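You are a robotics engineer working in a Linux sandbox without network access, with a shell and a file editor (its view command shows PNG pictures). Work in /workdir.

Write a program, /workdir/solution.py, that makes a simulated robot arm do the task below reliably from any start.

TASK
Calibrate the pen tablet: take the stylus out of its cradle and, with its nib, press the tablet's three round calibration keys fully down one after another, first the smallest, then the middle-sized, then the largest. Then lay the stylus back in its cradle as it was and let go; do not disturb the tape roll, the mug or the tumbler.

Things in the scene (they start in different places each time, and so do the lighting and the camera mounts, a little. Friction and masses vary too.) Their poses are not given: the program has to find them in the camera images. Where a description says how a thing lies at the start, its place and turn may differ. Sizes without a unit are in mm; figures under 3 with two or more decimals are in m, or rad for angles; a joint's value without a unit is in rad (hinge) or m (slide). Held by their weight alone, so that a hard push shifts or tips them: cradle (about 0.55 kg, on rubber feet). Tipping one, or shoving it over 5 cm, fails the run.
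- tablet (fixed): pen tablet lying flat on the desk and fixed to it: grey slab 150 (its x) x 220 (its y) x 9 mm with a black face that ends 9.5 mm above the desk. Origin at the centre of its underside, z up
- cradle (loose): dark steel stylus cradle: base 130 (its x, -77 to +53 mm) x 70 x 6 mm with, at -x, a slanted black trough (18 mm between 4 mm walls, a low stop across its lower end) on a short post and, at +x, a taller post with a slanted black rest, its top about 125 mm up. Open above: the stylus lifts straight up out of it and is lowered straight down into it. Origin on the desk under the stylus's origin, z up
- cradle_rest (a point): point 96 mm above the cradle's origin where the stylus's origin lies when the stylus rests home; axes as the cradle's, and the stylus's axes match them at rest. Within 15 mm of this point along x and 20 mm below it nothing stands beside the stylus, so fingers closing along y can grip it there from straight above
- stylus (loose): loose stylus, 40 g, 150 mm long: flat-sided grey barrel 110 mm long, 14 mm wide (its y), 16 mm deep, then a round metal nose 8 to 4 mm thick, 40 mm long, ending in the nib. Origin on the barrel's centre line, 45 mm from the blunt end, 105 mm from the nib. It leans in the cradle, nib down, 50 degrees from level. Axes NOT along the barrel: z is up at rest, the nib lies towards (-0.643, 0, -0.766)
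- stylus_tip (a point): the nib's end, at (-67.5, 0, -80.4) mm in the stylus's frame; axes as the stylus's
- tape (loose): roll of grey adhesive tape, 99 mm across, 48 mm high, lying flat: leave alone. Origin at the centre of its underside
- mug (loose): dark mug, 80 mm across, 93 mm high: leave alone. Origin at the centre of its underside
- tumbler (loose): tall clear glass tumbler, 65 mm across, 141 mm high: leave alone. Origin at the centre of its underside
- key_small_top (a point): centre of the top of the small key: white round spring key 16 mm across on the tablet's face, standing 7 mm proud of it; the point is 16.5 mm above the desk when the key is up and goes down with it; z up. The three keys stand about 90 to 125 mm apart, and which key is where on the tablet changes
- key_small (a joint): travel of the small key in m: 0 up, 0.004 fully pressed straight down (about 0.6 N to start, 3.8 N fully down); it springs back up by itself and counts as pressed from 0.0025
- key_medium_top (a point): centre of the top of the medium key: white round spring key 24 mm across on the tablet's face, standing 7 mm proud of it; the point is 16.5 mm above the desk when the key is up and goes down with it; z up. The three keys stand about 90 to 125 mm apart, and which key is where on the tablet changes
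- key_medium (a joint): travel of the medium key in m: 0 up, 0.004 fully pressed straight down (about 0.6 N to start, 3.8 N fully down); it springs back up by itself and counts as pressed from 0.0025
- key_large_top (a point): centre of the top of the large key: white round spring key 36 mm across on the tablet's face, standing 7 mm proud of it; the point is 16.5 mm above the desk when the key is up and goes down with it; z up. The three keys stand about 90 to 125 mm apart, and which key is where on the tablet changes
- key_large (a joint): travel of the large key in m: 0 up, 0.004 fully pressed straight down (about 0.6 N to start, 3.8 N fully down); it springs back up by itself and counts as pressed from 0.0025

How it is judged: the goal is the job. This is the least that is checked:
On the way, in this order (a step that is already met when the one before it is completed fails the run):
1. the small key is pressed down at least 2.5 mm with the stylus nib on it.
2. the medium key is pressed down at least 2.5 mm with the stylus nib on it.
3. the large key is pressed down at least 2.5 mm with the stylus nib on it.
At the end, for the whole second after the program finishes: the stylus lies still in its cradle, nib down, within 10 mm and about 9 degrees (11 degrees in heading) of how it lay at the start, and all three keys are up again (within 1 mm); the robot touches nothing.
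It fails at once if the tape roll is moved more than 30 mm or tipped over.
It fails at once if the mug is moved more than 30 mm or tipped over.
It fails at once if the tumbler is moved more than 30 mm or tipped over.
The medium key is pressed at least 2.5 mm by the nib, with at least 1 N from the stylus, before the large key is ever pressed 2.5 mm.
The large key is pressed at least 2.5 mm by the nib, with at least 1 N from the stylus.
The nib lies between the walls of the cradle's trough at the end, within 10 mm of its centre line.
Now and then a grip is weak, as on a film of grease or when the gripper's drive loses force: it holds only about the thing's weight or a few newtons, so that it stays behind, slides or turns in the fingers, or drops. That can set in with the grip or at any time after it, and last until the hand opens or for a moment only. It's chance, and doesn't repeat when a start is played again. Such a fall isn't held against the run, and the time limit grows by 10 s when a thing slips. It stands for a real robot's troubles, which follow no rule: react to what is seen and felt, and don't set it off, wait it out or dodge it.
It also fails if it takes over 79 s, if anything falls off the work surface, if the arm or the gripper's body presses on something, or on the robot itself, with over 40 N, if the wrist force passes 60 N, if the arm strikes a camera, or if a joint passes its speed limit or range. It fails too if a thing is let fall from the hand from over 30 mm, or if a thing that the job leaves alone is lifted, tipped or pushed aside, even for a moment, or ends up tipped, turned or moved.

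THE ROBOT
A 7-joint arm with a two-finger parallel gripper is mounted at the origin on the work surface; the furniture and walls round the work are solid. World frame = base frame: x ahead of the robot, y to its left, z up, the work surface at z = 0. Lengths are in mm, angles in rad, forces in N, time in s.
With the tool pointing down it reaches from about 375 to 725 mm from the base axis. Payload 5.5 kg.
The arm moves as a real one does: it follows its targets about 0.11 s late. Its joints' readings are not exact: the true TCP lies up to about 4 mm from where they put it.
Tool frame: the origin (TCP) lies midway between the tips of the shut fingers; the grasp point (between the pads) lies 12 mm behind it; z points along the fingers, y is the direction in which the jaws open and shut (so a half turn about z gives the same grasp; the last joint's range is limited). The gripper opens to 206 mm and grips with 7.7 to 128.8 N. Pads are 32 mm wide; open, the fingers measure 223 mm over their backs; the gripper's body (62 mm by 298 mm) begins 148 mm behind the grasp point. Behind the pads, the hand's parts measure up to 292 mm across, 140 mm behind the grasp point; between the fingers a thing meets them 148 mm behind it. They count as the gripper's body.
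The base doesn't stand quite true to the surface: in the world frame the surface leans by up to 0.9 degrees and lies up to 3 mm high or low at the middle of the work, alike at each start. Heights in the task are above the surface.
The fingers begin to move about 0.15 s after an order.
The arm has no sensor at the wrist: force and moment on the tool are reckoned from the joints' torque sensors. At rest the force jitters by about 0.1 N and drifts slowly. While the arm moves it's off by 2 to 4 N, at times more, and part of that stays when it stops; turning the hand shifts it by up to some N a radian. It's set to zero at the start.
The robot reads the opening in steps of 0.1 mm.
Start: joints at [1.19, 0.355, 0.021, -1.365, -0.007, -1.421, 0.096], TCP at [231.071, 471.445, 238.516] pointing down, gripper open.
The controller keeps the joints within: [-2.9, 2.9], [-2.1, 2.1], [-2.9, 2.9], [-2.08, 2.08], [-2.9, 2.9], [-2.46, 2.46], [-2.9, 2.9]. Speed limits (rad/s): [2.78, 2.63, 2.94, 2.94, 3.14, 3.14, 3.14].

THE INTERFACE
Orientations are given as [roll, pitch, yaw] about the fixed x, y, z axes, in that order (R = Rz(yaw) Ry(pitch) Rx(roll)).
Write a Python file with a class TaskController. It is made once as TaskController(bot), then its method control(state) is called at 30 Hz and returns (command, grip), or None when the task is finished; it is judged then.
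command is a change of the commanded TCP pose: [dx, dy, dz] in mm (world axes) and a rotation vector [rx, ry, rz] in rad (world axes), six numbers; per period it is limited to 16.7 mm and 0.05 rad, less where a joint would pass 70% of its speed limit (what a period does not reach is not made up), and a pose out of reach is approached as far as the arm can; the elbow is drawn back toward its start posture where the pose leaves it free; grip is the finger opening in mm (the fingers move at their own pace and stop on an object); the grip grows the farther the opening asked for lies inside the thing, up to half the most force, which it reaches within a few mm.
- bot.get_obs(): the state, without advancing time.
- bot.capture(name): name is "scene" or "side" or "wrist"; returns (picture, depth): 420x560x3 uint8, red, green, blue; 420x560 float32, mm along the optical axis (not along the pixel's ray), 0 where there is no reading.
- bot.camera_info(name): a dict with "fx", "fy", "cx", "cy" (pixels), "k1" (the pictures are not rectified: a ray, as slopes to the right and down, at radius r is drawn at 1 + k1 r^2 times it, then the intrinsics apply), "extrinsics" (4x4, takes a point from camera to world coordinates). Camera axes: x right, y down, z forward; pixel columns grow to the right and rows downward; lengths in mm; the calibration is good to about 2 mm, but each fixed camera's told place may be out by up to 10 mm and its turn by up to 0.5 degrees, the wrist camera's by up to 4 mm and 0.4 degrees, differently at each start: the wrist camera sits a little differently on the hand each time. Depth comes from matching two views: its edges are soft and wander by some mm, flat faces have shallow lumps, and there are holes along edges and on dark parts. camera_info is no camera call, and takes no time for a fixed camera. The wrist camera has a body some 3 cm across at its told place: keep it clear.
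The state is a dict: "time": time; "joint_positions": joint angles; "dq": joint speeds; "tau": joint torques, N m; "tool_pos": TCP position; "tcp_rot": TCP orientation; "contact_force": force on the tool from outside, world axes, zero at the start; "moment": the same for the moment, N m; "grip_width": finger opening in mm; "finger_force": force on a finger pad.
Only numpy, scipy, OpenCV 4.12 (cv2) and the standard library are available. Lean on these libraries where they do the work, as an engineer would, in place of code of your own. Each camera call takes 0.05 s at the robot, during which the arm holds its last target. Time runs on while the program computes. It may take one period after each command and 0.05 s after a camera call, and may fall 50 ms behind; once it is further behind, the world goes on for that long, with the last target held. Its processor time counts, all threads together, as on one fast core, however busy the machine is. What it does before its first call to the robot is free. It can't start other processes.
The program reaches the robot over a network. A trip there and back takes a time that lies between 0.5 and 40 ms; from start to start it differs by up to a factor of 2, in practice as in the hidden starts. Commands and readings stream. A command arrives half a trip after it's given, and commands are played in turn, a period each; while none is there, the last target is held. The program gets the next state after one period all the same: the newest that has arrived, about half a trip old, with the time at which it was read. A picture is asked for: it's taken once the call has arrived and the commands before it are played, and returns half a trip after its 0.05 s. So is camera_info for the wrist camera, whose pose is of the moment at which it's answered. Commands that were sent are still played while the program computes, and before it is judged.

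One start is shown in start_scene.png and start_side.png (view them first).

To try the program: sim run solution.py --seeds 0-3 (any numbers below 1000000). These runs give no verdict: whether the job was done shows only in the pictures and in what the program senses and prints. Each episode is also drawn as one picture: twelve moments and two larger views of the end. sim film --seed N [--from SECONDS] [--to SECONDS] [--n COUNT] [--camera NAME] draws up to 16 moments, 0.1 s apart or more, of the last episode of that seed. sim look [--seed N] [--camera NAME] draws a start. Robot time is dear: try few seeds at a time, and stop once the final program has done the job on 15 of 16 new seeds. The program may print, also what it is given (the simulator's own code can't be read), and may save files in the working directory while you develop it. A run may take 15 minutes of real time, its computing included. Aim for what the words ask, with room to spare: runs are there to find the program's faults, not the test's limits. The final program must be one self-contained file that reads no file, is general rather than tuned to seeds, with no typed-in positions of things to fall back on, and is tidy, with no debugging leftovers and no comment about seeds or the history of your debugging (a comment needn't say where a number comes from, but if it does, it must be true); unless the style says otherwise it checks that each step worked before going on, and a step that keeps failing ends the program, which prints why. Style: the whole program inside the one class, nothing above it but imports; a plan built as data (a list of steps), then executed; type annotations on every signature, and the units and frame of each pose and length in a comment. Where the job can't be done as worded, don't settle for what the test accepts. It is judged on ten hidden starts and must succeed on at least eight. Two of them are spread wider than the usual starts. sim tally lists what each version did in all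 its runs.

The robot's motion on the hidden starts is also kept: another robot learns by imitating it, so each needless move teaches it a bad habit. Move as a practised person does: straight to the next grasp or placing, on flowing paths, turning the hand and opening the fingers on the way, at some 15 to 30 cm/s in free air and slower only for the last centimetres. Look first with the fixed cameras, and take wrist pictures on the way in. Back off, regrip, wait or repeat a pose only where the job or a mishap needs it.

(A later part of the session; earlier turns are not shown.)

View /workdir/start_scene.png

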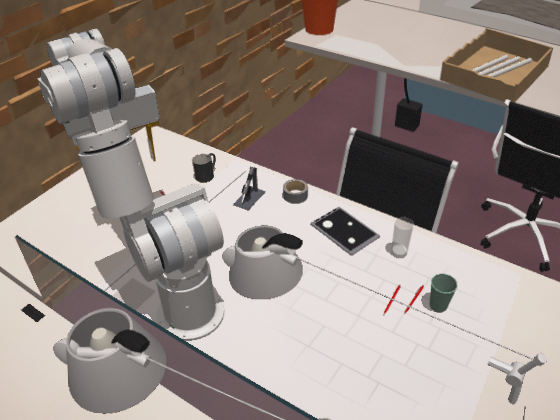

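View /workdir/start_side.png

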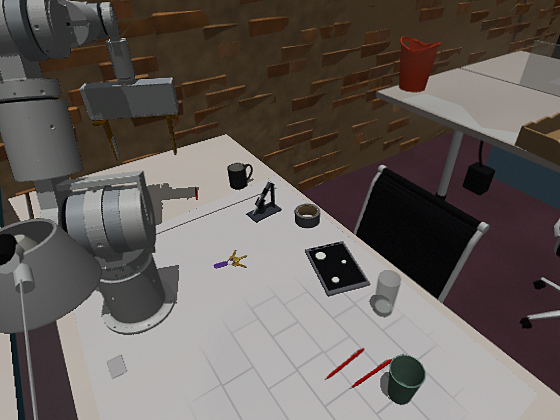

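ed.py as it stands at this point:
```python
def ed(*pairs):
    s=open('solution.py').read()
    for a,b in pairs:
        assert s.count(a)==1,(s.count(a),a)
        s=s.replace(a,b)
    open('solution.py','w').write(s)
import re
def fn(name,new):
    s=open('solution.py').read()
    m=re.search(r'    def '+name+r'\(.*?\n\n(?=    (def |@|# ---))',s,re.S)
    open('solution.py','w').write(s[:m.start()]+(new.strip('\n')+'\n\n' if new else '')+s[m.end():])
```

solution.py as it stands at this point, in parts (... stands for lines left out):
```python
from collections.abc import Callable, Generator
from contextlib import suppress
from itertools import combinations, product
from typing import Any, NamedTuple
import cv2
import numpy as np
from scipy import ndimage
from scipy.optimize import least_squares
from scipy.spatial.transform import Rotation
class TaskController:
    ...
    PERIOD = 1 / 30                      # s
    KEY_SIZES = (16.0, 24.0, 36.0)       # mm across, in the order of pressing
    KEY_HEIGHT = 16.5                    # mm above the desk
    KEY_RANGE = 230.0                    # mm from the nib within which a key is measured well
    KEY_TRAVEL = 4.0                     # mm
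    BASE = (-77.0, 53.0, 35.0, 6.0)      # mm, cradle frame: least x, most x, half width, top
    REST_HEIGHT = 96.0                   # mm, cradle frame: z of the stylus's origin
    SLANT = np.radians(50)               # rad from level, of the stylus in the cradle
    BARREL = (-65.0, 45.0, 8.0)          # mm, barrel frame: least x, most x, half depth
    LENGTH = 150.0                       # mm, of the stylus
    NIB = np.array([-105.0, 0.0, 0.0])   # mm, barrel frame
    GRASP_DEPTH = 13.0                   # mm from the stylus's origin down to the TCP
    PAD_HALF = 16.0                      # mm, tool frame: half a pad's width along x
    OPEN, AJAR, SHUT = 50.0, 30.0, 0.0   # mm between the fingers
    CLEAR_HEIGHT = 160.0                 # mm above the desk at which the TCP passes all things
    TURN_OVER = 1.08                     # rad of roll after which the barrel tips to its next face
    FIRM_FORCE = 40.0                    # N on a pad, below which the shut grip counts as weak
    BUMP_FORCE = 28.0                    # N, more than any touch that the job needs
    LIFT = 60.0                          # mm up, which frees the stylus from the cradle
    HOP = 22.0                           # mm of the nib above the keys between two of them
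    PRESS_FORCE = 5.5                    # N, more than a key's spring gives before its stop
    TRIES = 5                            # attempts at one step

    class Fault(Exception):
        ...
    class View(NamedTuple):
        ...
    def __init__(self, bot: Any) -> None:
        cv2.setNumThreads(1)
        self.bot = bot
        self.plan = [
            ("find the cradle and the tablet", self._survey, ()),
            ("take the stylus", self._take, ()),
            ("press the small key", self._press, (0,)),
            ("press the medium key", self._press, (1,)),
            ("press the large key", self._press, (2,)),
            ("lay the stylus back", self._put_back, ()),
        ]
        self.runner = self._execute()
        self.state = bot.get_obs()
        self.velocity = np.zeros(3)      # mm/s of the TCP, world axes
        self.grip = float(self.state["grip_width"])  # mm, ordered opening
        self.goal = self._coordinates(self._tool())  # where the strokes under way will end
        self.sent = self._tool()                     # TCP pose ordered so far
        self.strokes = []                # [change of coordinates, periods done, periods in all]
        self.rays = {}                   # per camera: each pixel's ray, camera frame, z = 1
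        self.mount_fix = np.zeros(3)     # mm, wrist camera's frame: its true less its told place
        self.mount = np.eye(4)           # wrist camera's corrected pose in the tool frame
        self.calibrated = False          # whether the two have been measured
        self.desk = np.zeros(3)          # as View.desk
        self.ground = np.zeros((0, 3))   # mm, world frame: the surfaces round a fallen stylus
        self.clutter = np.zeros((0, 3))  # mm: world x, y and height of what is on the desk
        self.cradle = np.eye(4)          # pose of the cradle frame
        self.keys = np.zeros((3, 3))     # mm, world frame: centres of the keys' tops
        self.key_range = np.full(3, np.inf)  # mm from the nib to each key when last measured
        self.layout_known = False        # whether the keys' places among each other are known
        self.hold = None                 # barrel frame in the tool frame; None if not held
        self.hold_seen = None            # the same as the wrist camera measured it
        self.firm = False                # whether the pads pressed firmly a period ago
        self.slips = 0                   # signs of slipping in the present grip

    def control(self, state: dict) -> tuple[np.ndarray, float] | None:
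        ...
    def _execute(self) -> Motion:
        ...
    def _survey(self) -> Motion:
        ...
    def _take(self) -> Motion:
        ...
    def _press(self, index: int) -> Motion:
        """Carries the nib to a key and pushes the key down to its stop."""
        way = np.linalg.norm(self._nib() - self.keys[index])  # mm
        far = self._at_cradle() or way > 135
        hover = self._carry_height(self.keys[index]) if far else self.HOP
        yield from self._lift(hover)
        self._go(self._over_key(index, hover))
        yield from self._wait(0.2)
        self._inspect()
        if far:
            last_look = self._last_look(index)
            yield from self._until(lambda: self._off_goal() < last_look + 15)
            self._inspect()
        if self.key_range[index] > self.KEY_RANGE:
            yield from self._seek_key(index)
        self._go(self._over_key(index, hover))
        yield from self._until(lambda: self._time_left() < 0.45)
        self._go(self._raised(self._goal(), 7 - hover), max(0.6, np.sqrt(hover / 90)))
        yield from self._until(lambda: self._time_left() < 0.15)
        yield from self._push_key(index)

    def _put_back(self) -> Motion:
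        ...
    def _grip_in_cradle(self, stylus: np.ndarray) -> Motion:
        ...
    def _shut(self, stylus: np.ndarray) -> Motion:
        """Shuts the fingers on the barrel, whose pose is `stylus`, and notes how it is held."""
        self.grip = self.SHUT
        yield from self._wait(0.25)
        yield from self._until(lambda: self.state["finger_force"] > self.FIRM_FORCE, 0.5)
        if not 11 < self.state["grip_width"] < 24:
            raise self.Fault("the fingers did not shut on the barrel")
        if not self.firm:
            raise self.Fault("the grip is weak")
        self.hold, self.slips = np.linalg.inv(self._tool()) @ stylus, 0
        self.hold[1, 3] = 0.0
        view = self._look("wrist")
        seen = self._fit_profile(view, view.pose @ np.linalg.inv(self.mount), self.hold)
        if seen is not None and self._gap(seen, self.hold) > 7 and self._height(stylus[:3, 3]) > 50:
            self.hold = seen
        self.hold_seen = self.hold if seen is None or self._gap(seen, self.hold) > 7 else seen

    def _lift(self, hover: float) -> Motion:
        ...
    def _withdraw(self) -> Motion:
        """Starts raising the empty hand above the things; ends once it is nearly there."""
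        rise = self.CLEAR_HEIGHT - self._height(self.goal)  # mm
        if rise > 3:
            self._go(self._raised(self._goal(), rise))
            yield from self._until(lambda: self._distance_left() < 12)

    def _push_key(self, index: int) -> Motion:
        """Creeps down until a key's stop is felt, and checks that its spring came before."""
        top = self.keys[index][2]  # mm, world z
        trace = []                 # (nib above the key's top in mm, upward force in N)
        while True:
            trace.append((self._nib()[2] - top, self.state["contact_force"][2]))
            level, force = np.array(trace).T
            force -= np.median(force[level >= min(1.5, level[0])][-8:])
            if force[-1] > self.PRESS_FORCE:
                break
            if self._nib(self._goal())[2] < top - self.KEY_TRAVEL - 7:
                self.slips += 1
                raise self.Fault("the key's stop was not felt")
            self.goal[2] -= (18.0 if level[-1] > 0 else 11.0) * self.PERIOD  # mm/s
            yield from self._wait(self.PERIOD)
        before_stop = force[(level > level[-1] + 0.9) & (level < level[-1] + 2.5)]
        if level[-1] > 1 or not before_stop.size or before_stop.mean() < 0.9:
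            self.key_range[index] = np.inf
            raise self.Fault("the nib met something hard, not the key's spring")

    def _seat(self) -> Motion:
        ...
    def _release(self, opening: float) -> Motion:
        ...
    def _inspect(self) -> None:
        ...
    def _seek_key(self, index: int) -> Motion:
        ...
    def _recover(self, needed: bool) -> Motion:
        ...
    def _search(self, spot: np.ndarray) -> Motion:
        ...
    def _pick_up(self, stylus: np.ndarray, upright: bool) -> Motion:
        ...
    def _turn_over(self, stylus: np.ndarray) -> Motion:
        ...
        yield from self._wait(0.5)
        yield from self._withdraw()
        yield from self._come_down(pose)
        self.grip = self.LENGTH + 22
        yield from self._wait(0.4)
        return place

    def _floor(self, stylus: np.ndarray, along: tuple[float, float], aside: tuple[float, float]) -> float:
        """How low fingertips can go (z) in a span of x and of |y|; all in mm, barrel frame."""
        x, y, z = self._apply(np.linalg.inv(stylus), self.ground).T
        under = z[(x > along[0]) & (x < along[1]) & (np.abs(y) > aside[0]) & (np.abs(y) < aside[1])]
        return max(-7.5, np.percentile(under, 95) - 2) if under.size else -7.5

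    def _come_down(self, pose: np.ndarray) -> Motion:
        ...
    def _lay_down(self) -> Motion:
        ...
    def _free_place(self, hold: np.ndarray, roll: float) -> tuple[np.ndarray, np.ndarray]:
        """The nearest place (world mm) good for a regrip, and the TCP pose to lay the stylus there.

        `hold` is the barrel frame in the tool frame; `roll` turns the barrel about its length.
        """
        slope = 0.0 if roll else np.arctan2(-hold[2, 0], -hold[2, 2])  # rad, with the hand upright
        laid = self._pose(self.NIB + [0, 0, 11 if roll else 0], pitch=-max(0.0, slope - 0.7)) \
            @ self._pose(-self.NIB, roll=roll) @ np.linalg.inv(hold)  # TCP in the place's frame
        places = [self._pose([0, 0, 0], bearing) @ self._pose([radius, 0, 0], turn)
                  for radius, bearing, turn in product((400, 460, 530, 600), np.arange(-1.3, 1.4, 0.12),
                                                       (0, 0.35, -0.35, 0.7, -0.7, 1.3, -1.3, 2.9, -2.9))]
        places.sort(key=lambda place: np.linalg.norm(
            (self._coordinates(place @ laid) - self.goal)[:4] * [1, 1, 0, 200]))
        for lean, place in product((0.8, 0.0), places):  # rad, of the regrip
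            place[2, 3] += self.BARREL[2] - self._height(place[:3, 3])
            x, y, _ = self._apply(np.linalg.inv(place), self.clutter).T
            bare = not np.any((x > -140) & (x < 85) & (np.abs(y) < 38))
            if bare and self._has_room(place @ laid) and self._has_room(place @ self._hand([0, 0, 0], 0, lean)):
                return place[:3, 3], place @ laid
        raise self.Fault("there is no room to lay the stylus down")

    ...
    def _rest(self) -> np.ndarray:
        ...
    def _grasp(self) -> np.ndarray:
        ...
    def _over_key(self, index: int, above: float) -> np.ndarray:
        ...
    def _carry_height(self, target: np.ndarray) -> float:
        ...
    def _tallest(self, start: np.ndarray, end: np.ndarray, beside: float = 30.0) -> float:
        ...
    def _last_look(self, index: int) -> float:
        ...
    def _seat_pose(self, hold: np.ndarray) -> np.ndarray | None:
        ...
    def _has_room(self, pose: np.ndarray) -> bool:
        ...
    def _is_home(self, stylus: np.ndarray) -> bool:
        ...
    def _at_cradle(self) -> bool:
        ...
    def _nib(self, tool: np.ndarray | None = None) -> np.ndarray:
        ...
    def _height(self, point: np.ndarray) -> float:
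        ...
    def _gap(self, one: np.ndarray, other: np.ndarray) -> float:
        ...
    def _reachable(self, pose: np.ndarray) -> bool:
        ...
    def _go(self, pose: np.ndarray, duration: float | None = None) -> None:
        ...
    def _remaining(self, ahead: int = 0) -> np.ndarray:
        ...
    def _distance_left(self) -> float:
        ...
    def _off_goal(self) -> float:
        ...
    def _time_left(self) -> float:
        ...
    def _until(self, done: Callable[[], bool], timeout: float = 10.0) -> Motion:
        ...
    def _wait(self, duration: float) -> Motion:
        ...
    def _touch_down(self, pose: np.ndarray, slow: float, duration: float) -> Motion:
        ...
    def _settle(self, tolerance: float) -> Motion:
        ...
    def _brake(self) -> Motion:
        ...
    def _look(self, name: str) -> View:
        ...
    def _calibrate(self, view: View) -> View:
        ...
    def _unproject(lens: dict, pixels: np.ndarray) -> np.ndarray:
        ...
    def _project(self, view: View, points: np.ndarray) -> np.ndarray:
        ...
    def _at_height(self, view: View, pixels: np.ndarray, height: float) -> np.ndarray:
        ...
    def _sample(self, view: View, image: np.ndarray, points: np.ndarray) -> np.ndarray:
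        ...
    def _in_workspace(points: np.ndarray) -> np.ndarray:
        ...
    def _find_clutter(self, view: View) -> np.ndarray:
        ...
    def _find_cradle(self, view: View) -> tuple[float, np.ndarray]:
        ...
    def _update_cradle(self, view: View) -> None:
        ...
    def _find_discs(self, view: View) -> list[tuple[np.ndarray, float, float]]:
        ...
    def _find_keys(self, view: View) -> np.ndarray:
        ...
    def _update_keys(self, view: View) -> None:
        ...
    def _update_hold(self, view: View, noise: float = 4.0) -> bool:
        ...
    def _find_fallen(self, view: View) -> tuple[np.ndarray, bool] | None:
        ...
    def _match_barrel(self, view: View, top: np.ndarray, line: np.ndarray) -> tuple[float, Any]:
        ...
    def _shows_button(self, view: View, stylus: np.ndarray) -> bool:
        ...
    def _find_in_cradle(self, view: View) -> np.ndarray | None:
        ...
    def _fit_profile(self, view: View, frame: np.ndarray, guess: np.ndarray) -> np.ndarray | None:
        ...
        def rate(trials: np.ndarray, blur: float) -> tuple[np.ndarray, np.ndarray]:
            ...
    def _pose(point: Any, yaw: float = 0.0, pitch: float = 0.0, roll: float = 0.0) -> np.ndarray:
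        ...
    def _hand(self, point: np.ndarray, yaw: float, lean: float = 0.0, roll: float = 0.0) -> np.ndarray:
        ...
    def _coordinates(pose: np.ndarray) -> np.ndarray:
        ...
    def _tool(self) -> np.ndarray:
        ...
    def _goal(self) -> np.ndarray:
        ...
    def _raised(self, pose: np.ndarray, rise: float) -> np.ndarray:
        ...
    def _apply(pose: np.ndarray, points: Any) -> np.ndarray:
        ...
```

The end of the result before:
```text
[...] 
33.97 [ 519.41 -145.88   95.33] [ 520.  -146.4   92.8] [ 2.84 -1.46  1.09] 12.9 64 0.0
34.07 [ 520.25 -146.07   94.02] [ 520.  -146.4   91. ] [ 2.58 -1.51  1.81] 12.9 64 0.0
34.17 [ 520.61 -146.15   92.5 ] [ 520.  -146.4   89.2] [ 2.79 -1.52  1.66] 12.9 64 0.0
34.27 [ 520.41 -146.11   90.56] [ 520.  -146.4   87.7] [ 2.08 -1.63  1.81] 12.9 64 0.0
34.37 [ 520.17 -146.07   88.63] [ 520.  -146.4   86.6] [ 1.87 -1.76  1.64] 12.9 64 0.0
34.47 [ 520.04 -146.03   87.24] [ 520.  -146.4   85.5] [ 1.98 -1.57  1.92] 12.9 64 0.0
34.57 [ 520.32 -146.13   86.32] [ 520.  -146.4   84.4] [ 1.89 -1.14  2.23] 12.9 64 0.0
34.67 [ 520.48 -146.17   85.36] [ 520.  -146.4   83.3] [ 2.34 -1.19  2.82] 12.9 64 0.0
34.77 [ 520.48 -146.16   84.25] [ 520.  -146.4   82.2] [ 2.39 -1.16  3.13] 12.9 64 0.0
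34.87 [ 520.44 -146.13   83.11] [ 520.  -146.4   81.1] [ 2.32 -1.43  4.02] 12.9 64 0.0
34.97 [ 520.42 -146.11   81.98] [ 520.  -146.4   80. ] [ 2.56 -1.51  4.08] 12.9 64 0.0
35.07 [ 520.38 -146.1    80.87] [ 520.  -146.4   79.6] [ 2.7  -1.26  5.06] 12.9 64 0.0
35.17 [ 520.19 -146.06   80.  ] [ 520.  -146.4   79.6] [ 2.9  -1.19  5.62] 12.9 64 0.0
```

```bash
cd /workdir; python3 - <<'E'
from ed import *
ed(("""            if self._nib(self._goal())[2] < top - self.KEY_TRAVEL - 7:
""","""            beyond = 12.0 if force[-1] > 2.5 else 7.0  # mm; a grip that bears load also gives a little
            if self._nib(self._goal())[2] < top - self.KEY_TRAVEL - beyond:
"""),
("""        yield from self._wait(0.25)
        yield from self._until(lambda: self.state["finger""","""        yield from self._wait(0.2)
        self._go(self._raised(self._goal(), 1.5), 0.3)  # keeps the jaws from wedging it downward
        yield from self._until(lambda: self.state["finger"""),
("BUMP_FORCE = 28.0","BUMP_FORCE = 30.0"),
("Starts raising the empty hand above","Starts raising the hand above"))
E
sed -n '515,$p' solution.py; awk 'length>105' solution.py | wc -l; wc -l solution.py
```

```text
                                        (0, 0.4, -0.4, 0.9, -0.9, 1.6, -1.6)):
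            pose = self._hand(np.zeros(3), self.goal[3] + turn, lean)
            pose[:3, 3] = key - self._nib(pose)
            blunt_end = self._apply(pose @ self.hold, [self.BARREL[1], 0, 0])
            if room and self._tallest(key, blunt_end) > 65:
                continue
            if self._reachable(pose) and self._reachable(self._raised(pose, above)):
                return self._raised(pose, above)
        raise self.Fault("the key is out of reach")

    def _carry_height(self, target: np.ndarray) -> float:
        """How many mm above the keys the nib must travel to a world point (mm)."""
        nib = self._nib(self._goal())
        return max(self.LIFT + self.KEY_HEIGHT, self._height(nib),
                   self._tallest(nib, target, 60.0) + 15) - self.KEY_HEIGHT

    def _tallest(self, start: np.ndarray, end: np.ndarray, beside: float = 30.0) -> float:
        """Height of the things, cradle apart, within `beside` of a line between world points; mm."""
        things = self.clutter[np.linalg.norm(self.clutter[:, :2] - self.cradle[:2, 3], axis=1) > 90]
        offsets, line = things[:, :2] - start[:2], (end - start)[:2]
        along = np.clip(offsets @ line / (line @ line + 1e-6), 0, 1)
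        heights = np.sort(things[np.linalg.norm(offsets - np.outer(along, line), axis=1) < beside, 2])
        return heights[-8] if len(heights) >= 8 else 0.0  # a few cells may be stray depth

    def _last_look(self, index: int) -> float:
        """How far in mm before the goal the hand will start to hide a key, or else all keys."""
        back = self.state["tool_pos"][:2] - self.goal[:2]
        back = np.r_[back / np.linalg.norm(back), 0]
        distances = np.arange(50.0, self.KEY_RANGE - 15, 10.0)
        x, y, z = self._apply(np.linalg.inv(self._goal() @ self.mount),  # mm, camera frame
                              self.keys - distances[:, None, None] * back).T
        radius = np.array(self.KEY_SIZES)[:, None] / 2
        shows = (np.abs(x - 0.035 * z) - radius > 0.135 * z) & (y + radius < 0.2 * z)
        return next(iter(np.r_[distances[shows[index]], distances[shows.any(0)]]), 100.0)

    def _seat_pose(self, hold: np.ndarray) -> np.ndarray | None:
        """TCP pose that lays a stylus so held home, or so nearly that it slides there; else None."""
        corners = self._apply(self.cradle, [[-24, 0, 76], [-13, 0, 69], [24, 0, 118], [32, 0, 126]])
        for tip in (0.0, 0.06, -0.06, 0.12, -0.12):  # rad off the cradle's slant
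            pose = self._rest() @ self._pose([1, 0, 0], pitch=tip) @ np.linalg.inv(hold)
            pose = self._raised(pose, 60 * abs(tip))
            x, _, z = self._apply(np.linalg.inv(pose), corners).T  # of the walls, mm, tool frame
            free = np.all((np.abs(x) > self.PAD_HALF + 1) | (z > 2))
            if free and pose[2, 2] < -0.75 and self._reachable(pose) \
                    and self._reachable(self._raised(pose, self.LIFT)):
                return pose
        return None

    def _has_room(self, pose: np.ndarray) -> bool:
        """Whether the hand's body and camera can come straight down to a TCP pose."""
        for rise in (0, 45, 90, 135):  # mm
            x, y, z = self._apply(np.linalg.inv(self._raised(pose, rise)), self.clutter).T
            body = (np.abs(x) < 55) & (np.abs(y) < 172) & (z < -132)
            wrist = (x > -75) & (x < 120) & (np.abs(y) < 75) & (z < -215)  # with the camera
            wrist |= (np.hypot(x, y) < 130) & (z < -330)
            fingers = (np.abs(x) < 35) & (np.abs(y) < 110) & (z < -30) & (pose[2, 2] > -0.6)
            if np.any((body | wrist | fingers) & (self.clutter[:, 2] > 0)):
                return False
        return self._reachable(pose) and self._reachable(self._raised(pose, 140))

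    def _is_home(self, stylus: np.ndarray) -> bool:
        """Whether a pose of the barrel frame is that of the stylus at home."""
        off = np.linalg.inv(self._rest()) @ stylus
        return np.linalg.norm(off[:3, 3]) < 6 and off[0, 0] > np.cos(0.09)

    def _at_cradle(self) -> bool:
        """Whether the TCP is over the cradle."""
        return np.linalg.norm((self._tool() - self.cradle)[:2, 3]) < 70

    def _nib(self, tool: np.ndarray | None = None) -> np.ndarray:
        """The held stylus's nib (mm, world frame) at a TCP pose, by default the present one."""
        return self._apply((self._tool() if tool is None else tool) @ self.hold, self.NIB)

    def _height(self, point: np.ndarray) -> float:
        """Height in mm of a world point."""
        return point[2] - self.desk @ [point[0], point[1], 1]

    def _gap(self, one: np.ndarray, other: np.ndarray) -> float:
        """The most, in mm, that an end of the stylus differs between two of its poses."""
        ends = np.array([self.NIB, [self.BARREL[1], 0, 0]])
        return np.linalg.norm(self._apply(one, ends) - self._apply(other, ends), axis=1).max()

    def _reachable(self, pose: np.ndarray) -> bool:
        """Whether the arm, elbow up, reaches a TCP pose with room to its joints' limits."""
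        shoulder, upper, fore, hand = 333.0, 458.3, 365.4, 469.2  # mm along the links
        arm_offset, wrist_offset = 17.1, 63.8                     # mm across them
        wrist = pose[:3, 3] - hand * pose[:3, 2] - [0, 0, shoulder]
        axis = np.array([-wrist[1], wrist[0], 0]) / np.hypot(*wrist[:2])  # of joint 6
        for _ in range(3):
            x, y, z = wrist + wrist_offset * axis
            radius = np.hypot(x, y)
            span = np.hypot(radius, z)
            if not 440 < span < 805 or radius < 200:
                return False
            bend = np.arccos((span ** 2 + fore ** 2 - upper ** 2) / (2 * span * fore))
            forearm = self._pose([0, 0, 0], np.arctan2(y, x) - arm_offset / radius,
                                 np.arctan2(radius, z) + bend)[:3, :3]
            local = forearm.T @ pose[:3, :3]
            q5 = np.arctan2(local[1, 2], local[0, 2])
            axis = forearm @ [-np.sin(q5), np.cos(q5), 0]
        q6, q7 = np.arccos(local[2, 2]), np.arctan2(-local[2, 1], local[2, 0])
        return abs(q5) < 1.5 and 0.3 < q6 < 2.3 and abs(q7) < 2.7

    # ------------------------------------------------------------------ motion

    def _go(self, pose: np.ndarray, duration: float | None = None) -> None:
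        """Starts a minimum-jerk stroke to a TCP pose; strokes that overlap add up to a curve."""
        change = self._coordinates(pose) - self.goal
        if duration is None:
            length, angle = np.linalg.norm(change[:3]), np.linalg.norm(change[3:])
            duration = max(0.4, length / 190, np.sqrt(length / 130), angle / 0.6, np.sqrt(angle))
        self.strokes.append([change, 0, max(1, round(duration / self.PERIOD))])
        self.goal = self.goal + change

    def _remaining(self, ahead: int = 0) -> np.ndarray:
        """The change of coordinates that the strokes have left after `ahead` more periods."""
        left = np.zeros(6)
        for change, done, periods in self.strokes:
            t = min(1.0, (done + ahead) / periods)
            left += change * (1 - t ** 3 * (10 - 15 * t + 6 * t * t))
        return left

    def _distance_left(self) -> float:
        """Distance in mm from the ordered TCP to the goal."""
        return np.linalg.norm(self._remaining()[:3])

    def _off_goal(self) -> float:
        """Distance in mm from the TCP to the goal."""
        return np.linalg.norm(self.state["tool_pos"] - self.goal[:3])

    def _time_left(self) -> float:
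        """Time in s until the last stroke ends."""
        return max((periods - done for _, done, periods in self.strokes), default=0) * self.PERIOD

    def _until(self, done: Callable[[], bool], timeout: float = 10.0) -> Motion:
        """Lets the strokes run until `done` or for `timeout` s, watching grip and force."""
        for _ in range(round(timeout / self.PERIOD)):
            if done():
                return
            yield
            if self.hold is not None and self.state["grip_width"] < 10:
                self.hold = None
                raise self.Fault("the stylus has left the fingers")
            was_firm, self.firm = self.firm, self.state["finger_force"] > self.FIRM_FORCE
            if self.hold is not None and self.grip == self.SHUT and was_firm and not self.firm:
                raise self.Fault("the grip has gone weak")
            if np.linalg.norm(self.state["contact_force"]) > self.BUMP_FORCE:
                raise self.Fault("the hand has run into something")

    def _wait(self, duration: float) -> Motion:
        """Lets the strokes run for `duration` s."""
        yield from self._until(lambda: False, duration)

    def _touch_down(self, pose: np.ndarray, slow: float, duration: float) -> Motion:
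        """Goes in `duration` s to `slow` mm above a TCP pose and creeps on; stops at a touch."""
        self._go(self._raised(pose, slow), duration)
        forces = []  # N, upward
        while self._tool()[2, 3] > pose[2, 3] + 1 and len(forces) * self.PERIOD < duration + 2:
            forces.append(self.state["contact_force"][2])
            if forces[-1] > np.median(forces[-15:]) + 4 + abs(self.velocity[2]) / 30:
                self.goal, self.strokes = self.goal - self._remaining(), []
                self.goal[2] += np.clip(self._tool()[2, 3] + 0.7 - self.goal[2], 0, 15)
                break
            if self._time_left() < 0.2:
                self.goal[2] = max(pose[2, 3], self.goal[2] - 16 * self.PERIOD)  # mm/s
            yield from self._wait(self.PERIOD)

    def _settle(self, tolerance: float) -> Motion:
        """Lets the strokes end and the TCP come within `tolerance` mm of the goal."""
        yield from self._until(lambda: not self.strokes)
        yield from self._until(lambda: self._off_goal() < tolerance, 0.5)
        if self._off_goal() > 10:  # orders were cut short, so go on from where the arm is
            self.sent, self.goal = self._tool(), self._coordinates(self._tool())
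            raise self.Fault("the arm did not reach its goal")

    def _brake(self) -> Motion:
        """Drops the strokes under way and slows to a stop; gives way if the hand is pressing."""
        step = self._remaining() - self._remaining(1)
        step[2] = max(step[2], 0.0)
        self.goal, self.strokes = self.goal - self._remaining(), []
        force = self.state["contact_force"]
        if np.linalg.norm(force) > self.BUMP_FORCE:
            back = self.state["tool_pos"] + 4 * force / np.linalg.norm(force) - self.goal[:3]
            step = np.r_[back / 3.15, 0, 0, 0]
        for share in np.linspace(0.9, 0.0, 7):
            self.goal = self.goal + share * step
            yield

    # ------------------------------------------------------------------ cameras

    def _look(self, name: str) -> View:
        """Takes a picture and fits the desk's plane in it."""
        lens = self.bot.camera_info(name)
        rgb, depth = self.bot.capture(name)
        pose = np.array(lens["extrinsics"], float)
        if name == "wrist":  # the picture is taken a network trip, some 7 ms, after the pose is told
            pose = self._pose(0.007 * self.velocity) @ pose @ self._pose(self.mount_fix)
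        if name not in self.rays:
            pixels = np.indices(depth.shape, np.float32)[::-1].transpose(1, 2, 0)
            self.rays[name] = self._unproject(lens, pixels).astype(np.float32)
        depth = np.where(depth > 0, depth, np.float32(np.nan))
        points = cv2.transform(self.rays[name] * depth[..., None], pose[:3])
        grey = cv2.cvtColor(rgb, cv2.COLOR_RGB2GRAY).astype(np.float32)
        sample = points[::5, ::5]
        near = self._in_workspace(sample) & (np.abs(sample[..., 2]) < 25)
        if near.sum() < 50:
            raise self.Fault(f"the {name} camera does not see the desk")
        terms, z = np.c_[sample[near][:, :2], np.ones(near.sum())], sample[near][:, 2]
        white = float(np.percentile(grey[::5, ::5][near], 75))
        keep = grey[::5, ::5][near] > 0.35 * white
        for _ in range(3):
            desk = np.linalg.lstsq(terms[keep], z[keep], rcond=None)[0]
            error = np.abs(terms @ desk - z)
            keep = error < 3.5 * np.median(error[keep])
        height = points @ np.float32([-desk[0], -desk[1], 1]) - np.float32(desk[2])
        return self.View(rgb, grey, lens, pose, points, height, desk, white)

    def _calibrate(self, view: View) -> View:
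        """Corrects the wrist camera's place, and the view, by where the ochre fingertips show."""
        shifts = []  # mm, camera frame
        for side in (-1, 1):
            # mm, tool frame: the middle of the fingertip's edge on the camera's side
            tip = [14.8, side * (self.state["grip_width"] / 2 + 5), -1]
            tip = self._apply(np.linalg.inv(self.mount), tip)
            u, v = np.rint(self._project(view, self._apply(view.pose, tip))).astype(int) - 16
            red, _, blue = cv2.split(cv2.GaussianBlur(np.float32(view.rgb[v:v + 33, u:u + 33]), (3, 3), 0.6))
            tint = (red - blue) / (red + blue + 30)
            labels, _ = ndimage.label(tint > (np.median(tint[:4]) + np.percentile(tint, 98.5)) / 2,
                                      np.ones((3, 3)))
            rows, columns = np.nonzero(labels == labels.flat[tint.argmax()])
            if len(rows) < 15 or rows.min() == 0:
                return view
            edge = rows <= rows.min() + 2
            seen = np.array([u + columns[edge].mean(), v + rows[edge].mean() - 2.1])
            shifts.append(tip - tip[2] * self._unproject(view.lens, seen))
        shift = np.mean(shifts, axis=0)
        if np.linalg.norm(shifts[0] - shift) > 6:
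            return view
        if self.calibrated and np.linalg.norm(shift) < 1.5:  # two looks that agree are averaged
            shift /= 2
        self.calibrated = True
        self.mount_fix, self.mount = self.mount_fix + shift, self.mount @ self._pose(shift)
        moved = view.pose[:3, :3] @ shift  # mm, world axes
        return view._replace(pose=self._pose(moved) @ view.pose, points=view.points + np.float32(moved),
                             desk=view.desk + [0, 0, moved[2]])

    @staticmethod
    def _unproject(lens: dict, pixels: np.ndarray) -> np.ndarray:
        """Rays (camera frame, z = 1) through pixels (column, row)."""
        u, v = (pixels[..., 0] - lens["cx"]) / lens["fx"], (pixels[..., 1] - lens["cy"]) / lens["fy"]
        drawn, scale = u * u + v * v, 1.0
        for _ in range(5):
            scale = 1 + lens["k1"] * drawn / scale ** 2
        return np.stack([u / scale, v / scale, np.ones_like(u)], -1)

    def _project(self, view: View, points: np.ndarray) -> np.ndarray:
        """Pixels (column, row) of world points (mm)."""
        local, lens = self._apply(np.linalg.inv(view.pose), points), view.lens
        slopes = local[..., :2] / local[..., 2:]
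        slopes = slopes * (1 + lens["k1"] * (slopes ** 2).sum(-1, keepdims=True))
< truncated lines 261-340 >
...r x in np.linspace(back + 16, front - 16, 20) for s in (-1, 1)]
            + [(x, y, s, 0) for y in np.linspace(-26, 26, 12) for x, s in ((back, -1), (front, 1))])
        spots, normals = (np.c_[edges[:, k:k + 2], np.zeros(len(edges))] for k in (0, 2))
        terms = np.c_[normals[:, :2], np.cross(spots, normals)[:, 2]]
        tilt = self._pose([0, 0, 0], 0, -view.desk[0], view.desk[1])
        place, yaw = self.cradle[:2, 3], np.arctan2(self.cradle[1, 0], self.cradle[0, 0])
        for reach in (22, 8, 4, 0):  # mm searched to each side of the outline
            pose = tilt @ self._pose([0, 0, 0], yaw)
            pose[:3, 3] = np.r_[place, view.desk @ np.r_[place, 1]]
            if not reach:
                break
            steps = np.arange(-reach - 2, reach + 2.1, 0.5)
            lines = self._apply(pose, (spots + [0, 0, top])[:, None] + steps[:, None] * normals[:, None])
            grey = self._sample(view, view.grey, lines)
            grey[self._sample(view, view.height, lines) > 25] = np.nan
            inner, outer = grey[:, :-8], grey[:, 8:]
            contrast = np.nan_to_num(np.log((outer + 5) / (inner + 5)))
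            rise = np.nan_to_num(grey[:, 5:-3] - grey[:, 3:-5]) * (contrast > 0.25)
            pick = (contrast if reach > 4 else rise).argmax(1)
            good = contrast[np.arange(len(pick)), pick] > 0.3
            offsets, rows = steps[4:-4][pick][good], terms[good]
            if good.sum() < 20:
                raise self.Fault("the wrist camera does not see the cradle's base")
            fit = least_squares(lambda p: rows @ p - offsets, np.zeros(3), lambda p: rows.copy(),
                                loss="soft_l1", f_scale=0.5, x_scale=[1, 1, 0.02], ftol=1e-4)
            place, yaw = place + pose[:2, :2] @ fit.x[:2], yaw + fit.x[2]
        on_edge = np.abs(fit.fun) < 1.5
        if on_edge.sum() < 20 or np.abs(rows[on_edge, 0]).sum() < 4:
            raise self.Fault("the cradle's outline does not fit the wrist picture")
        self.cradle, self.desk = pose, view.desk

    def _find_discs(self, view: View) -> list[tuple[np.ndarray, float, float]]:
        """Light spots on black at key height: (centre in world mm, mm across, roundness 0 to 1)."""
        discs = []
        for level in (0.27, 0.42, 0.58, 0.75):  # shares of the desk's brightness
            mask = (view.grey > level * view.white).astype(np.uint8)
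            _, labels, stats, _ = cv2.connectedComponentsWithStats(mask, connectivity=4)
            for number in np.flatnonzero((stats[:, 4] > 2) & (stats[:, 2:4].max(1) < 55)):
                u, v, width, depth, _ = stats[number]
                if min(u, v) < 3 or u + width + 3 > mask.shape[1] or v + depth + 3 > mask.shape[0]:
                    continue
                window = np.s_[v - 3:v + depth + 3, u - 3:u + width + 3]
                heights = view.height[window]
                if np.mean(np.abs(heights - 12) > 22) > 0.03:
                    continue
                blob, grey = labels[window] == number, view.grey[window]
                wide = cv2.dilate(blob.astype(np.uint8), np.ones((3, 3))) > 0
                ring = (cv2.dilate(blob.astype(np.uint8), np.ones((5, 5))) > 0) & ~wide
                black, light = np.median(grey[ring]), np.percentile(grey[blob], 75)
                if light < 1.7 * black or light < 0.3 * view.white:
                    continue
                share = np.clip((grey[wide] - black) / (light - black), 0, 1)
                pixels = np.argwhere(wide)[:, ::-1] + [u - 3.0, v - 3.0]
                middle = np.average(pixels, axis=0, weights=share)
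                centre, right, down = self._at_height(view, middle + np.eye(3, 2, -1), self.KEY_HEIGHT - 2) + [0, 0, 2]
                size = 2 * np.sqrt(share.sum() * np.linalg.norm(np.cross(right - centre, down - centre)) / np.pi)
                spread = np.linalg.eigvalsh(np.cov(
                    self._at_height(view, pixels, self.KEY_HEIGHT)[:, :2].T, aweights=share, bias=True))
                if 11 < size < 48 and self._in_workspace(centre) \
                        and all(np.linalg.norm(centre - disc[0]) > 15 for disc in discs):
                    discs.append((centre, size, size / 4 / np.sqrt(spread[1])))
        return discs

    def _find_keys(self, view: View) -> np.ndarray:
        """The keys (world mm) that a fixed camera sees, from small to large."""
        discs = sorted((d for d in self._find_discs(view) if d[2] > 0.65), key=lambda d: d[1])
        triples = [t for t in combinations(discs, 3)
                   if all(70 < np.linalg.norm(a[0] - b[0]) < 150 for a, b in combinations(t, 2))]
        best = min(triples, key=lambda t: sum(abs(d[1] - s) for d, s in zip(t, self.KEY_SIZES)),
                   default=discs[-2:])
        return np.array([disc[0] for disc in best])

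    def _update_keys(self, view: View) -> None:
        """Takes each whole key from a wrist picture; hidden ones follow by the keys' layout."""
        shifts = {}  # mm, world axes
        for centre, size, roundness in self._find_discs(view):
            index = np.abs(np.subtract(self.KEY_SIZES, size)).argmin()
            near = np.linalg.norm(centre - self.keys[index]) < (40 if self.layout_known else 150)
            if near and roundness > 0.85 and -1.5 < size - self.KEY_SIZES[index] < 2.5:
                shifts[index] = centre - self.keys[index]
        for index in range(3):
            if index in shifts or (shifts and np.isfinite(self.key_range[index])):
                self.keys[index] += shifts.get(index, np.mean(list(shifts.values()), axis=0))
                if self.hold is not None:
                    self.key_range[index] = np.linalg.norm((self.keys[index] - self._nib())[:2])

    def _update_hold(self, view: View, noise: float = 4.0) -> bool:
        """Measures the stylus in the fingers; returns whether it has moved by over `noise` mm."""
        seen = self._fit_profile(view, view.pose @ np.linalg.inv(self.mount), self.hold_seen)
        if seen is not None and self._gap(seen, self.hold_seen) < noise:
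            return False
        if seen is not None:
            self.hold, self.hold_seen = self.hold @ np.linalg.inv(self.hold_seen) @ seen, seen
        self.slips += 1
        return True

    def _find_fallen(self, view: View) -> tuple[np.ndarray, bool] | None:
        """A lying stylus in a wrist picture: its barrel's pose, z up, and whether the button is up."""
        height = np.nan_to_num(view.height, nan=-50.0)
        height = np.where(height > -50, height, cv2.morphologyEx(height, cv2.MORPH_CLOSE, np.ones((9, 9))))
        ridge = cv2.morphologyEx(np.maximum(height, 0), cv2.MORPH_TOPHAT, np.ones((21, 21)))
        plain = np.ptp(view.rgb, axis=2) < 0.3 * view.grey + 15
        crest = (ridge > 7.5) & (view.height > 10) & (view.height < 110) & plain \
            & (height > cv2.dilate(height, np.ones((3, 3))) - 3.5)
        points, best = view.points[crest].astype(float), (0.35, None)
        random = np.random.default_rng(0)
        for _ in range(6):  # the straight ridges, longest first
            if len(points) < 100:
                break
            one, two = points[random.integers(len(points), size=(2, 1500))]
            spans = np.linalg.norm(two - one, axis=1)
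            pairs = np.flatnonzero((spans > 40) & (spans < 110))[:150]
            if not pairs.size:
                break
            axes, offsets = (two - one)[pairs] / spans[pairs, None], points - (one + two)[pairs, None] / 2
            along = np.einsum("kni,ki->kn", offsets, axes)
            close = ((offsets ** 2).sum(2) - along ** 2 < 81) & (np.abs(along) < 90)
            close = close[close.sum(1).argmax()]
            line, points = points[close], points[~close]
            axis = np.linalg.svd(line - line.mean(0), full_matrices=False)[2][0]
            for x, y, z in (axis, -axis):
                top = self._pose(line.mean(0), np.arctan2(y, x), -np.arcsin(z))
                best = max(best, self._match_barrel(view, top, line), key=lambda found: found[0])
        return None if best[1] is None else (best[1], self._shows_button(view, best[1]))

    def _match_barrel(self, view: View, top: np.ndarray, line: np.ndarray) -> tuple[float, Any]:
        """Slides the barrel's dark band and length along a ridge (world mm), the x axis of `top`.

        Returns the score and the barrel's pose.
        """
        steps = np.arange(-110.0, 111.0)  # mm along the ridge
        lanes = np.stack(np.meshgrid(steps, np.arange(-4.0, 5.0), 0.0), -1)[:, :, 0]
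        grey = np.log(np.nan_to_num(self._sample(view, view.grey, self._apply(top, lanes))) + 5)
        filled = np.histogram(self._apply(np.linalg.inv(top), line)[:, 0], np.r_[steps, 111])[0]
        filled = np.minimum(ndimage.uniform_filter1d(filled.astype(float), 5) * 160 / len(line), 1)
        shade, best = np.median(grey, axis=0), (0.0, None)
        for k in range(75, 150):  # index of the stylus's origin
            barrel = min(shade[k - 24:k - 13].mean(), shade[k + 14:k + 25].mean())
            extent = np.r_[filled[k - 63:k - 12], filled[k + 12:k + 43]].mean() - filled[k + 50:k + 63].mean()
            score = (barrel - shade[k - 11:k + 12].mean()) * extent
            if extent > 0.6 and score > best[0]:
                best = (score, top @ self._pose([steps[k], 0, -6.5]))
        return best

    def _shows_button(self, view: View, stylus: np.ndarray) -> bool:
        """Whether the light button is on the +z face of a barrel with the pose `stylus`."""
        x, y = np.meshgrid(np.arange(-60.0, -15.0), np.arange(-9.0, 9.5, 0.5))  # mm, barrel frame
        face = self._apply(stylus, np.dstack([x, y, np.full_like(x, self.BARREL[2])]))
        grey = np.log(np.nan_to_num(self._sample(view, view.grey, face)) + 5)
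        stripe = ndimage.white_tophat(grey, (21, 1))[6:-6]
        return bool(np.any(stripe[:, 21:32].min(1) - np.median(stripe[:, np.r_[:14, 38:45]], 1) > 0.13))

    def _find_in_cradle(self, view: View) -> np.ndarray | None:
        """Pose of the barrel frame if a wrist picture from above shows the stylus in the cradle."""
        frame = self._grasp()
        seen = self._fit_profile(view, frame, np.linalg.inv(frame) @ self._rest())
        return None if seen is None else frame @ seen

    def _fit_profile(self, view: View, frame: np.ndarray, guess: np.ndarray) -> np.ndarray | None:
        """Fits the barrel to the depth in the plane y = 0 of the pose `frame`.

        The guess and the result are poses of the barrel frame in that frame, in mm.
        """
        inverse = np.linalg.inv(frame)
        across = view.points @ np.float32(inverse[1, :3]) + np.float32(inverse[1, 3])
        to_guess = np.linalg.inv(frame @ guess)
        points = self._apply(to_guess, view.points[np.abs(across) < 1.5])[:, ::2]
        eye = self._apply(to_guess, view.pose[:3, 3])[::2]
        points = points[np.linalg.norm(points - eye, axis=1) > 150]
        bearing = (points - eye) @ -eye / np.linalg.norm(points - eye, axis=1) / np.linalg.norm(eye)
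        points = points[bearing > np.cos(0.35)]
        points = np.vstack([eye, points[::len(points) // 200 + 1]]).astype(np.float32)
        least, most, half = self.BARREL
        middle, length = (least + most) / 2, (most - least) / 2

        def rate(trials: np.ndarray, blur: float) -> tuple[np.ndarray, np.ndarray]:
            """For (x mm, z mm, pitch rad) off the guess: points that agree, rays that meet it."""
            x, z, pitch = np.float32(trials).T[..., None]
            cos, sin = np.cos(pitch), np.sin(pitch)
            along = cos * points[:, 0] - sin * points[:, 1] - x - middle
            up = sin * points[:, 0] + cos * points[:, 1] - z
            off = np.maximum(np.abs(along) - length, np.abs(up) - half)[:, 1:]
            enter, leave = -np.inf, np.inf
            for value, bound in ((along, length - 1), (up, half - 1)):
                run = value[:, 1:] - value[:, :1] + 1e-6
                one, two = (-bound - value[:, :1]) / run, (bound - value[:, :1]) / run
                enter, leave = np.maximum(enter, np.minimum(one, two)), np.minimum(leave, np.maximum(one, two))
            met = enter < leave
            through = met & (enter + leave < 2) & (enter < 0.96)
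            agree = np.where(through, -1, np.maximum(0, 1 - (off / blur) ** 2))
            return agree.sum(1), met.sum(1)

        grid = np.array(list(product(range(-2, 3), repeat=3))) * [1, 1, 0.02]
        for wide in (False, True):
            best = np.zeros(3)
            if wide:
                trials = np.mgrid[-50:61:5, -24:25:4, -1.3:1.31:0.1].reshape(3, -1).T
                best = trials[rate(trials, 5.0)[0].argmax()]
            for step in (2.0, 1.0, 0.5, 0.25):  # mm
                scores, met = rate(best + step * grid, 2.0 + step)
                best = best + step * grid[scores.argmax()]
            if scores.max() > max(12, (0.65 if wide else 0.8) * met[scores.argmax()]):
                return guess @ self._pose([0, 0, 0], pitch=best[2]) @ self._pose([best[0], 0, best[1]])
        return None

    # ------------------------------------------------------------------ pose arithmetic

    @staticmethod
    def _pose(point: Any, yaw: float = 0.0, pitch: float = 0.0, roll: float = 0.0) -> np.ndarray:
        """Pose at a point (mm), turned by Rz(yaw) Ry(pitch) Rx(roll)."""
        pose = np.eye(4)
        pose[:3, :3], pose[:3, 3] = Rotation.from_euler("ZYX", [yaw, pitch, roll]).as_matrix(), point
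        return pose

    def _hand(self, point: np.ndarray, yaw: float, lean: float = 0.0, roll: float = 0.0) -> np.ndarray:
        """TCP pose at a world point (mm); without lean and roll the fingers point down."""
        return self._pose(point, yaw, lean, roll + np.pi)

    @staticmethod
    def _coordinates(pose: np.ndarray) -> np.ndarray:
        """A TCP pose as x, y, z (world mm), yaw, lean, roll; the yaw suits the last joint's range."""
        yaw, lean, roll = Rotation.from_matrix(pose[:3, :3] * [1, -1, -1]).as_euler("ZYX")
        bearing = np.arctan2(pose[1, 3], pose[0, 3])
        return np.r_[pose[:3, 3], bearing + (yaw - bearing + np.pi) % (2 * np.pi) - np.pi, lean, roll]

    def _tool(self) -> np.ndarray:
        """TCP pose as the robot reads it."""
        return self._pose(self.state["tool_pos"], *self.state["tcp_rot"][::-1])

    def _goal(self) -> np.ndarray:
        """TCP pose at which the strokes under way will end."""
        return self._hand(self.goal[:3], *self.goal[3:])

    def _raised(self, pose: np.ndarray, rise: float) -> np.ndarray:
        """A pose moved `rise` mm along the world's z."""
        return self._pose([0, 0, rise]) @ pose

    @staticmethod
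    def _apply(pose: np.ndarray, points: Any) -> np.ndarray:
        """Points (mm) taken from a pose's frame to the frame that the pose is given in."""
        return np.asarray(points) @ pose[:3, :3].T + pose[:3, 3]
12
1094 solution.py
```

```bash
cd /workdir; python3 - <<'E'
from ed import *
ed(("view: View, noise: float = 4.0) -> bool","view: View) -> bool"),("has moved by over `noise` mm.","has moved there."),("self.hold_seen) < noise:","self.hold_seen) < 4.0:"),
("        corners = self._apply(self.cradle,","        # mm, cradle frame: the corners of the trough's and the rest's walls nearest the pads\n        corners = self._apply(self.cradle,"),
("# of the walls, mm, tool frame","# mm, tool frame"),
("        for rise in (0, 45, 90, 135):  # mm\n","        for rise in (0, 45, 90, 135):  # mm; x, y and z are mm in the tool frame\n"),
("""        force = self.state["contact_force"]
        if np""","""        force, shares = self.state["contact_force"], np.linspace(0.9, 0.0, 7)
        if np"""),("back / 3.15","back / shares.sum()"),("for share in np.linspace(0.9, 0.0, 7):","for share in shares:"),
("""            red, _, blue = cv2.split(cv2.GaussianBlur(np.float32(view.rgb[v:v + 33, u:u + 33]), (3, 3), 0.6))
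""","""            patch = np.float32(view.rgb[v:v + 33, u:u + 33])
            red, _, blue = cv2.split(cv2.GaussianBlur(patch, (3, 3), 0.6))
"""),
("""                centre, right, down = self._at_height(view, middle + np.eye(3, 2, -1), self.KEY_HEIGHT - 2) + [0, 0, 2]
                size = 2 * np.sqrt(share.sum() * np.linalg.norm(np.cross(right - centre, down - centre)) / np.pi)
""","""                # the key's side shows too, which puts the spot's middle some 2 mm below the top
                around = middle + [[0, 0], [1, 0], [0, 1]]
                centre, right, down = self._at_height(view, around, self.KEY_HEIGHT - 2) + [0, 0, 2]
                area = share.sum() * np.linalg.norm(np.cross(right - centre, down - centre))
                size = 2 * np.sqrt(area / np.pi)
"""),
("""        height = np.where(height > -50, height, cv2.morphologyEx(height, cv2.MORPH_CLOSE, np.ones((9, 9))))
""","""        closed = cv2.morphologyEx(height, cv2.MORPH_CLOSE, np.ones((9, 9)))
        height = np.where(height > -50, height, closed)
"""),
("""            axes, offsets = (two - one)[pairs] / spans[pairs, None], points - (one + two)[pairs, None] / 2
""","""            axes = (two - one)[pairs] / spans[pairs, None]
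            offsets = points - (one + two)[pairs, None] / 2  # mm, world axes
"""),
("""            extent = np.r_[filled[k - 63:k - 12], filled[k + 12:k + 43]].mean() - filled[k + 50:k + 63].mean()
""","""            extent = np.r_[filled[k - 63:k - 12], filled[k + 12:k + 43]].mean()
            extent -= filled[k + 50:k + 63].mean()
"""),
("""                enter, leave = np.maximum(enter, np.minimum(one, two)), np.minimum(leave, np.maximum(one, two))
""","""                enter = np.maximum(enter, np.minimum(one, two))
                leave = np.minimum(leave, np.maximum(one, two))
"""),
("    def _floor(self, stylus: np.ndarray, along: tuple[float, float], aside: tuple[float, float]) -> float:","    def _floor(self, stylus: np.ndarray, along: tuple[float, float],\n               aside: tuple[float, float]) -> float:"),
("""        places = [self._pose([0, 0, 0], bearing) @ self._pose([radius, 0, 0], turn)
                  for radius, bearing, turn in product((400, 460, 530, 600), np.arange(-1.3, 1.4, 0.12),
                                                       (0, 0.35, -0.35, 0.7, -0.7, 1.3, -1.3, 2.9, -2.9))]
""","""        radii, bearings = (400, 460, 530, 600), np.arange(-1.3, 1.4, 0.12)  # mm, rad round the base
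        turns = (0, 0.35, -0.35, 0.7, -0.7, 1.3, -1.3, 2.9, -2.9)           # rad off the bearing
        places = [self._pose([0, 0, 0], bearing) @ self._pose([radius, 0, 0], turn)
                  for radius, bearing, turn in product(radii, bearings, turns)]
"""),
("""            if bare and self._has_room(place @ laid) and self._has_room(place @ self._hand([0, 0, 0], 0, lean)):
""","""            regrip = place @ self._hand(np.zeros(3), 0, lean)
            if bare and self._has_room(place @ laid) and self._has_room(regrip):
"""),
("# where the strokes under way will end","# coordinates at which the strokes will end"))
E
sim run solution.py --seeds 100-107
```

```text
seed 100: ran (19.4 s, 0.07 s of it while the program computed)
  peaks (forces smoothed over 0.04 s; joint_speed as a share of its limit): {'wrist_N': 12.15, 'joint_speed': 0.22}
  printed:
    0.3 s, find the cradle and the tablet: done
    3.6 s, take the stylus: done
    7.8 s, press the small key: done
    10.2 s, press the medium key: done
    12.4 s, press the large key: done
    18.0 s, lay the stylus back: done
seed 101: ran (21.2 s, 0.05 s of it while the program computed)
  peaks (forces smoothed over 0.04 s; joint_speed as a share of its limit): {'wrist_N': 11.7, 'joint_speed': 0.3}
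  printed:
    0.3 s, find the cradle and the tablet: done
    5.6 s, take the stylus: done
    10.1 s, press the small key: done
    12.2 s, press the medium key: done
    14.4 s, press the large key: done
    19.8 s, lay the stylus back: done
seed 102: ran (19.68 s)
  peaks (forces smoothed over 0.04 s; joint_speed as a share of its limit): {'wrist_N': 12.4, 'joint_speed': 0.23}
  printed:
    0.2 s, find the cradle and the tablet: done
    4.2 s, take the stylus: done
    9.3 s, press the small key: done
    11.5 s, press the medium key: done
    13.8 s, press the large key: done
    18.3 s, lay the stylus back: done
seed 103: ran (19.22 s, 0.08 s of it while the program computed)
  peaks (forces smoothed over 0.04 s; joint_speed as a share of its limit): {'wrist_N': 12.33, 'joint_speed': 0.37}
  printed:
    0.3 s, find the cradle and the tablet: done
    3.1 s, take the stylus: the cradle's outline does not fit the wrist picture
    3.4 s, take the stylus: the cradle's outline does not fit the wrist picture
    3.7 s, take the stylus: the cradle's outline does not fit the wrist picture
    5.6 s, take the stylus: done
    8.7 s, press the small key: done
    11.0 s, press the medium key: done
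    13.2 s, press the large key: done
    17.9 s, lay the stylus back: done
seed 104: ran (17.74 s)
  peaks (forces smoothed over 0.04 s; joint_speed as a share of its limit): {'wrist_N': 12.59, 'joint_speed': 0.27}
  printed:
    0.2 s, find the cradle and the tablet: done
    3.7 s, take the stylus: done
    7.0 s, press the small key: done
    9.2 s, press the medium key: done
    11.4 s, press the large key: done
    16.4 s, lay the stylus back: done
seed 105: ran (17.46 s)
  peaks (forces smoothed over 0.04 s; joint_speed as a share of its limit): {'wrist_N': 12.21, 'joint_speed': 0.24}
  printed:
    0.2 s, find the cradle and the tablet: done
    4.1 s, take the stylus: done
    7.2 s, press the small key: done
    9.3 s, press the medium key: done
    11.5 s, press the large key: done
    16.1 s, lay the stylus back: done
seed 106: ran (19.08 s)
  peaks (forces smoothed over 0.04 s; joint_speed as a share of its limit): {'wrist_N': 11.97, 'joint_speed': 0.26}
  printed:
    0.2 s, find the cradle and the tablet: done
    5.0 s, take the stylus: done
    8.4 s, press the small key: done
    10.6 s, press the medium key: done
    12.8 s, press the large key: done
    17.7 s, lay the stylus back: done
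seed 107: ran (17.93 s, 0.05 s of it while the program computed)
  peaks (forces smoothed over 0.04 s; joint_speed as a share of its limit): {'wrist_N': 12.34, 'joint_speed': 0.23}
  printed:
    0.3 s, find the cradle and the tablet: done
    4.2 s, take the stylus: done
    7.7 s, press the small key: done
    10.0 s, press the medium key: done
    12.1 s, press the large key: done
    16.6 s, lay the stylus back: done
seed 100 drawn, picture: /workdir/pics/film_39_100.png
seed 101 drawn, picture: /workdir/pics/film_39_101.png
seed 102 drawn, picture: /workdir/pics/film_39_102.png
seed 103 drawn, picture: /workdir/pics/film_39_103.png
seed 104 drawn, picture: /workdir/pics/film_39_104.png
seed 105 drawn, picture: /workdir/pics/film_39_105.png
seed 106 drawn, picture: /workdir/pics/film_39_106.png
seed 107 drawn, picture: /workdir/pics/film_39_107.png
8 run
```

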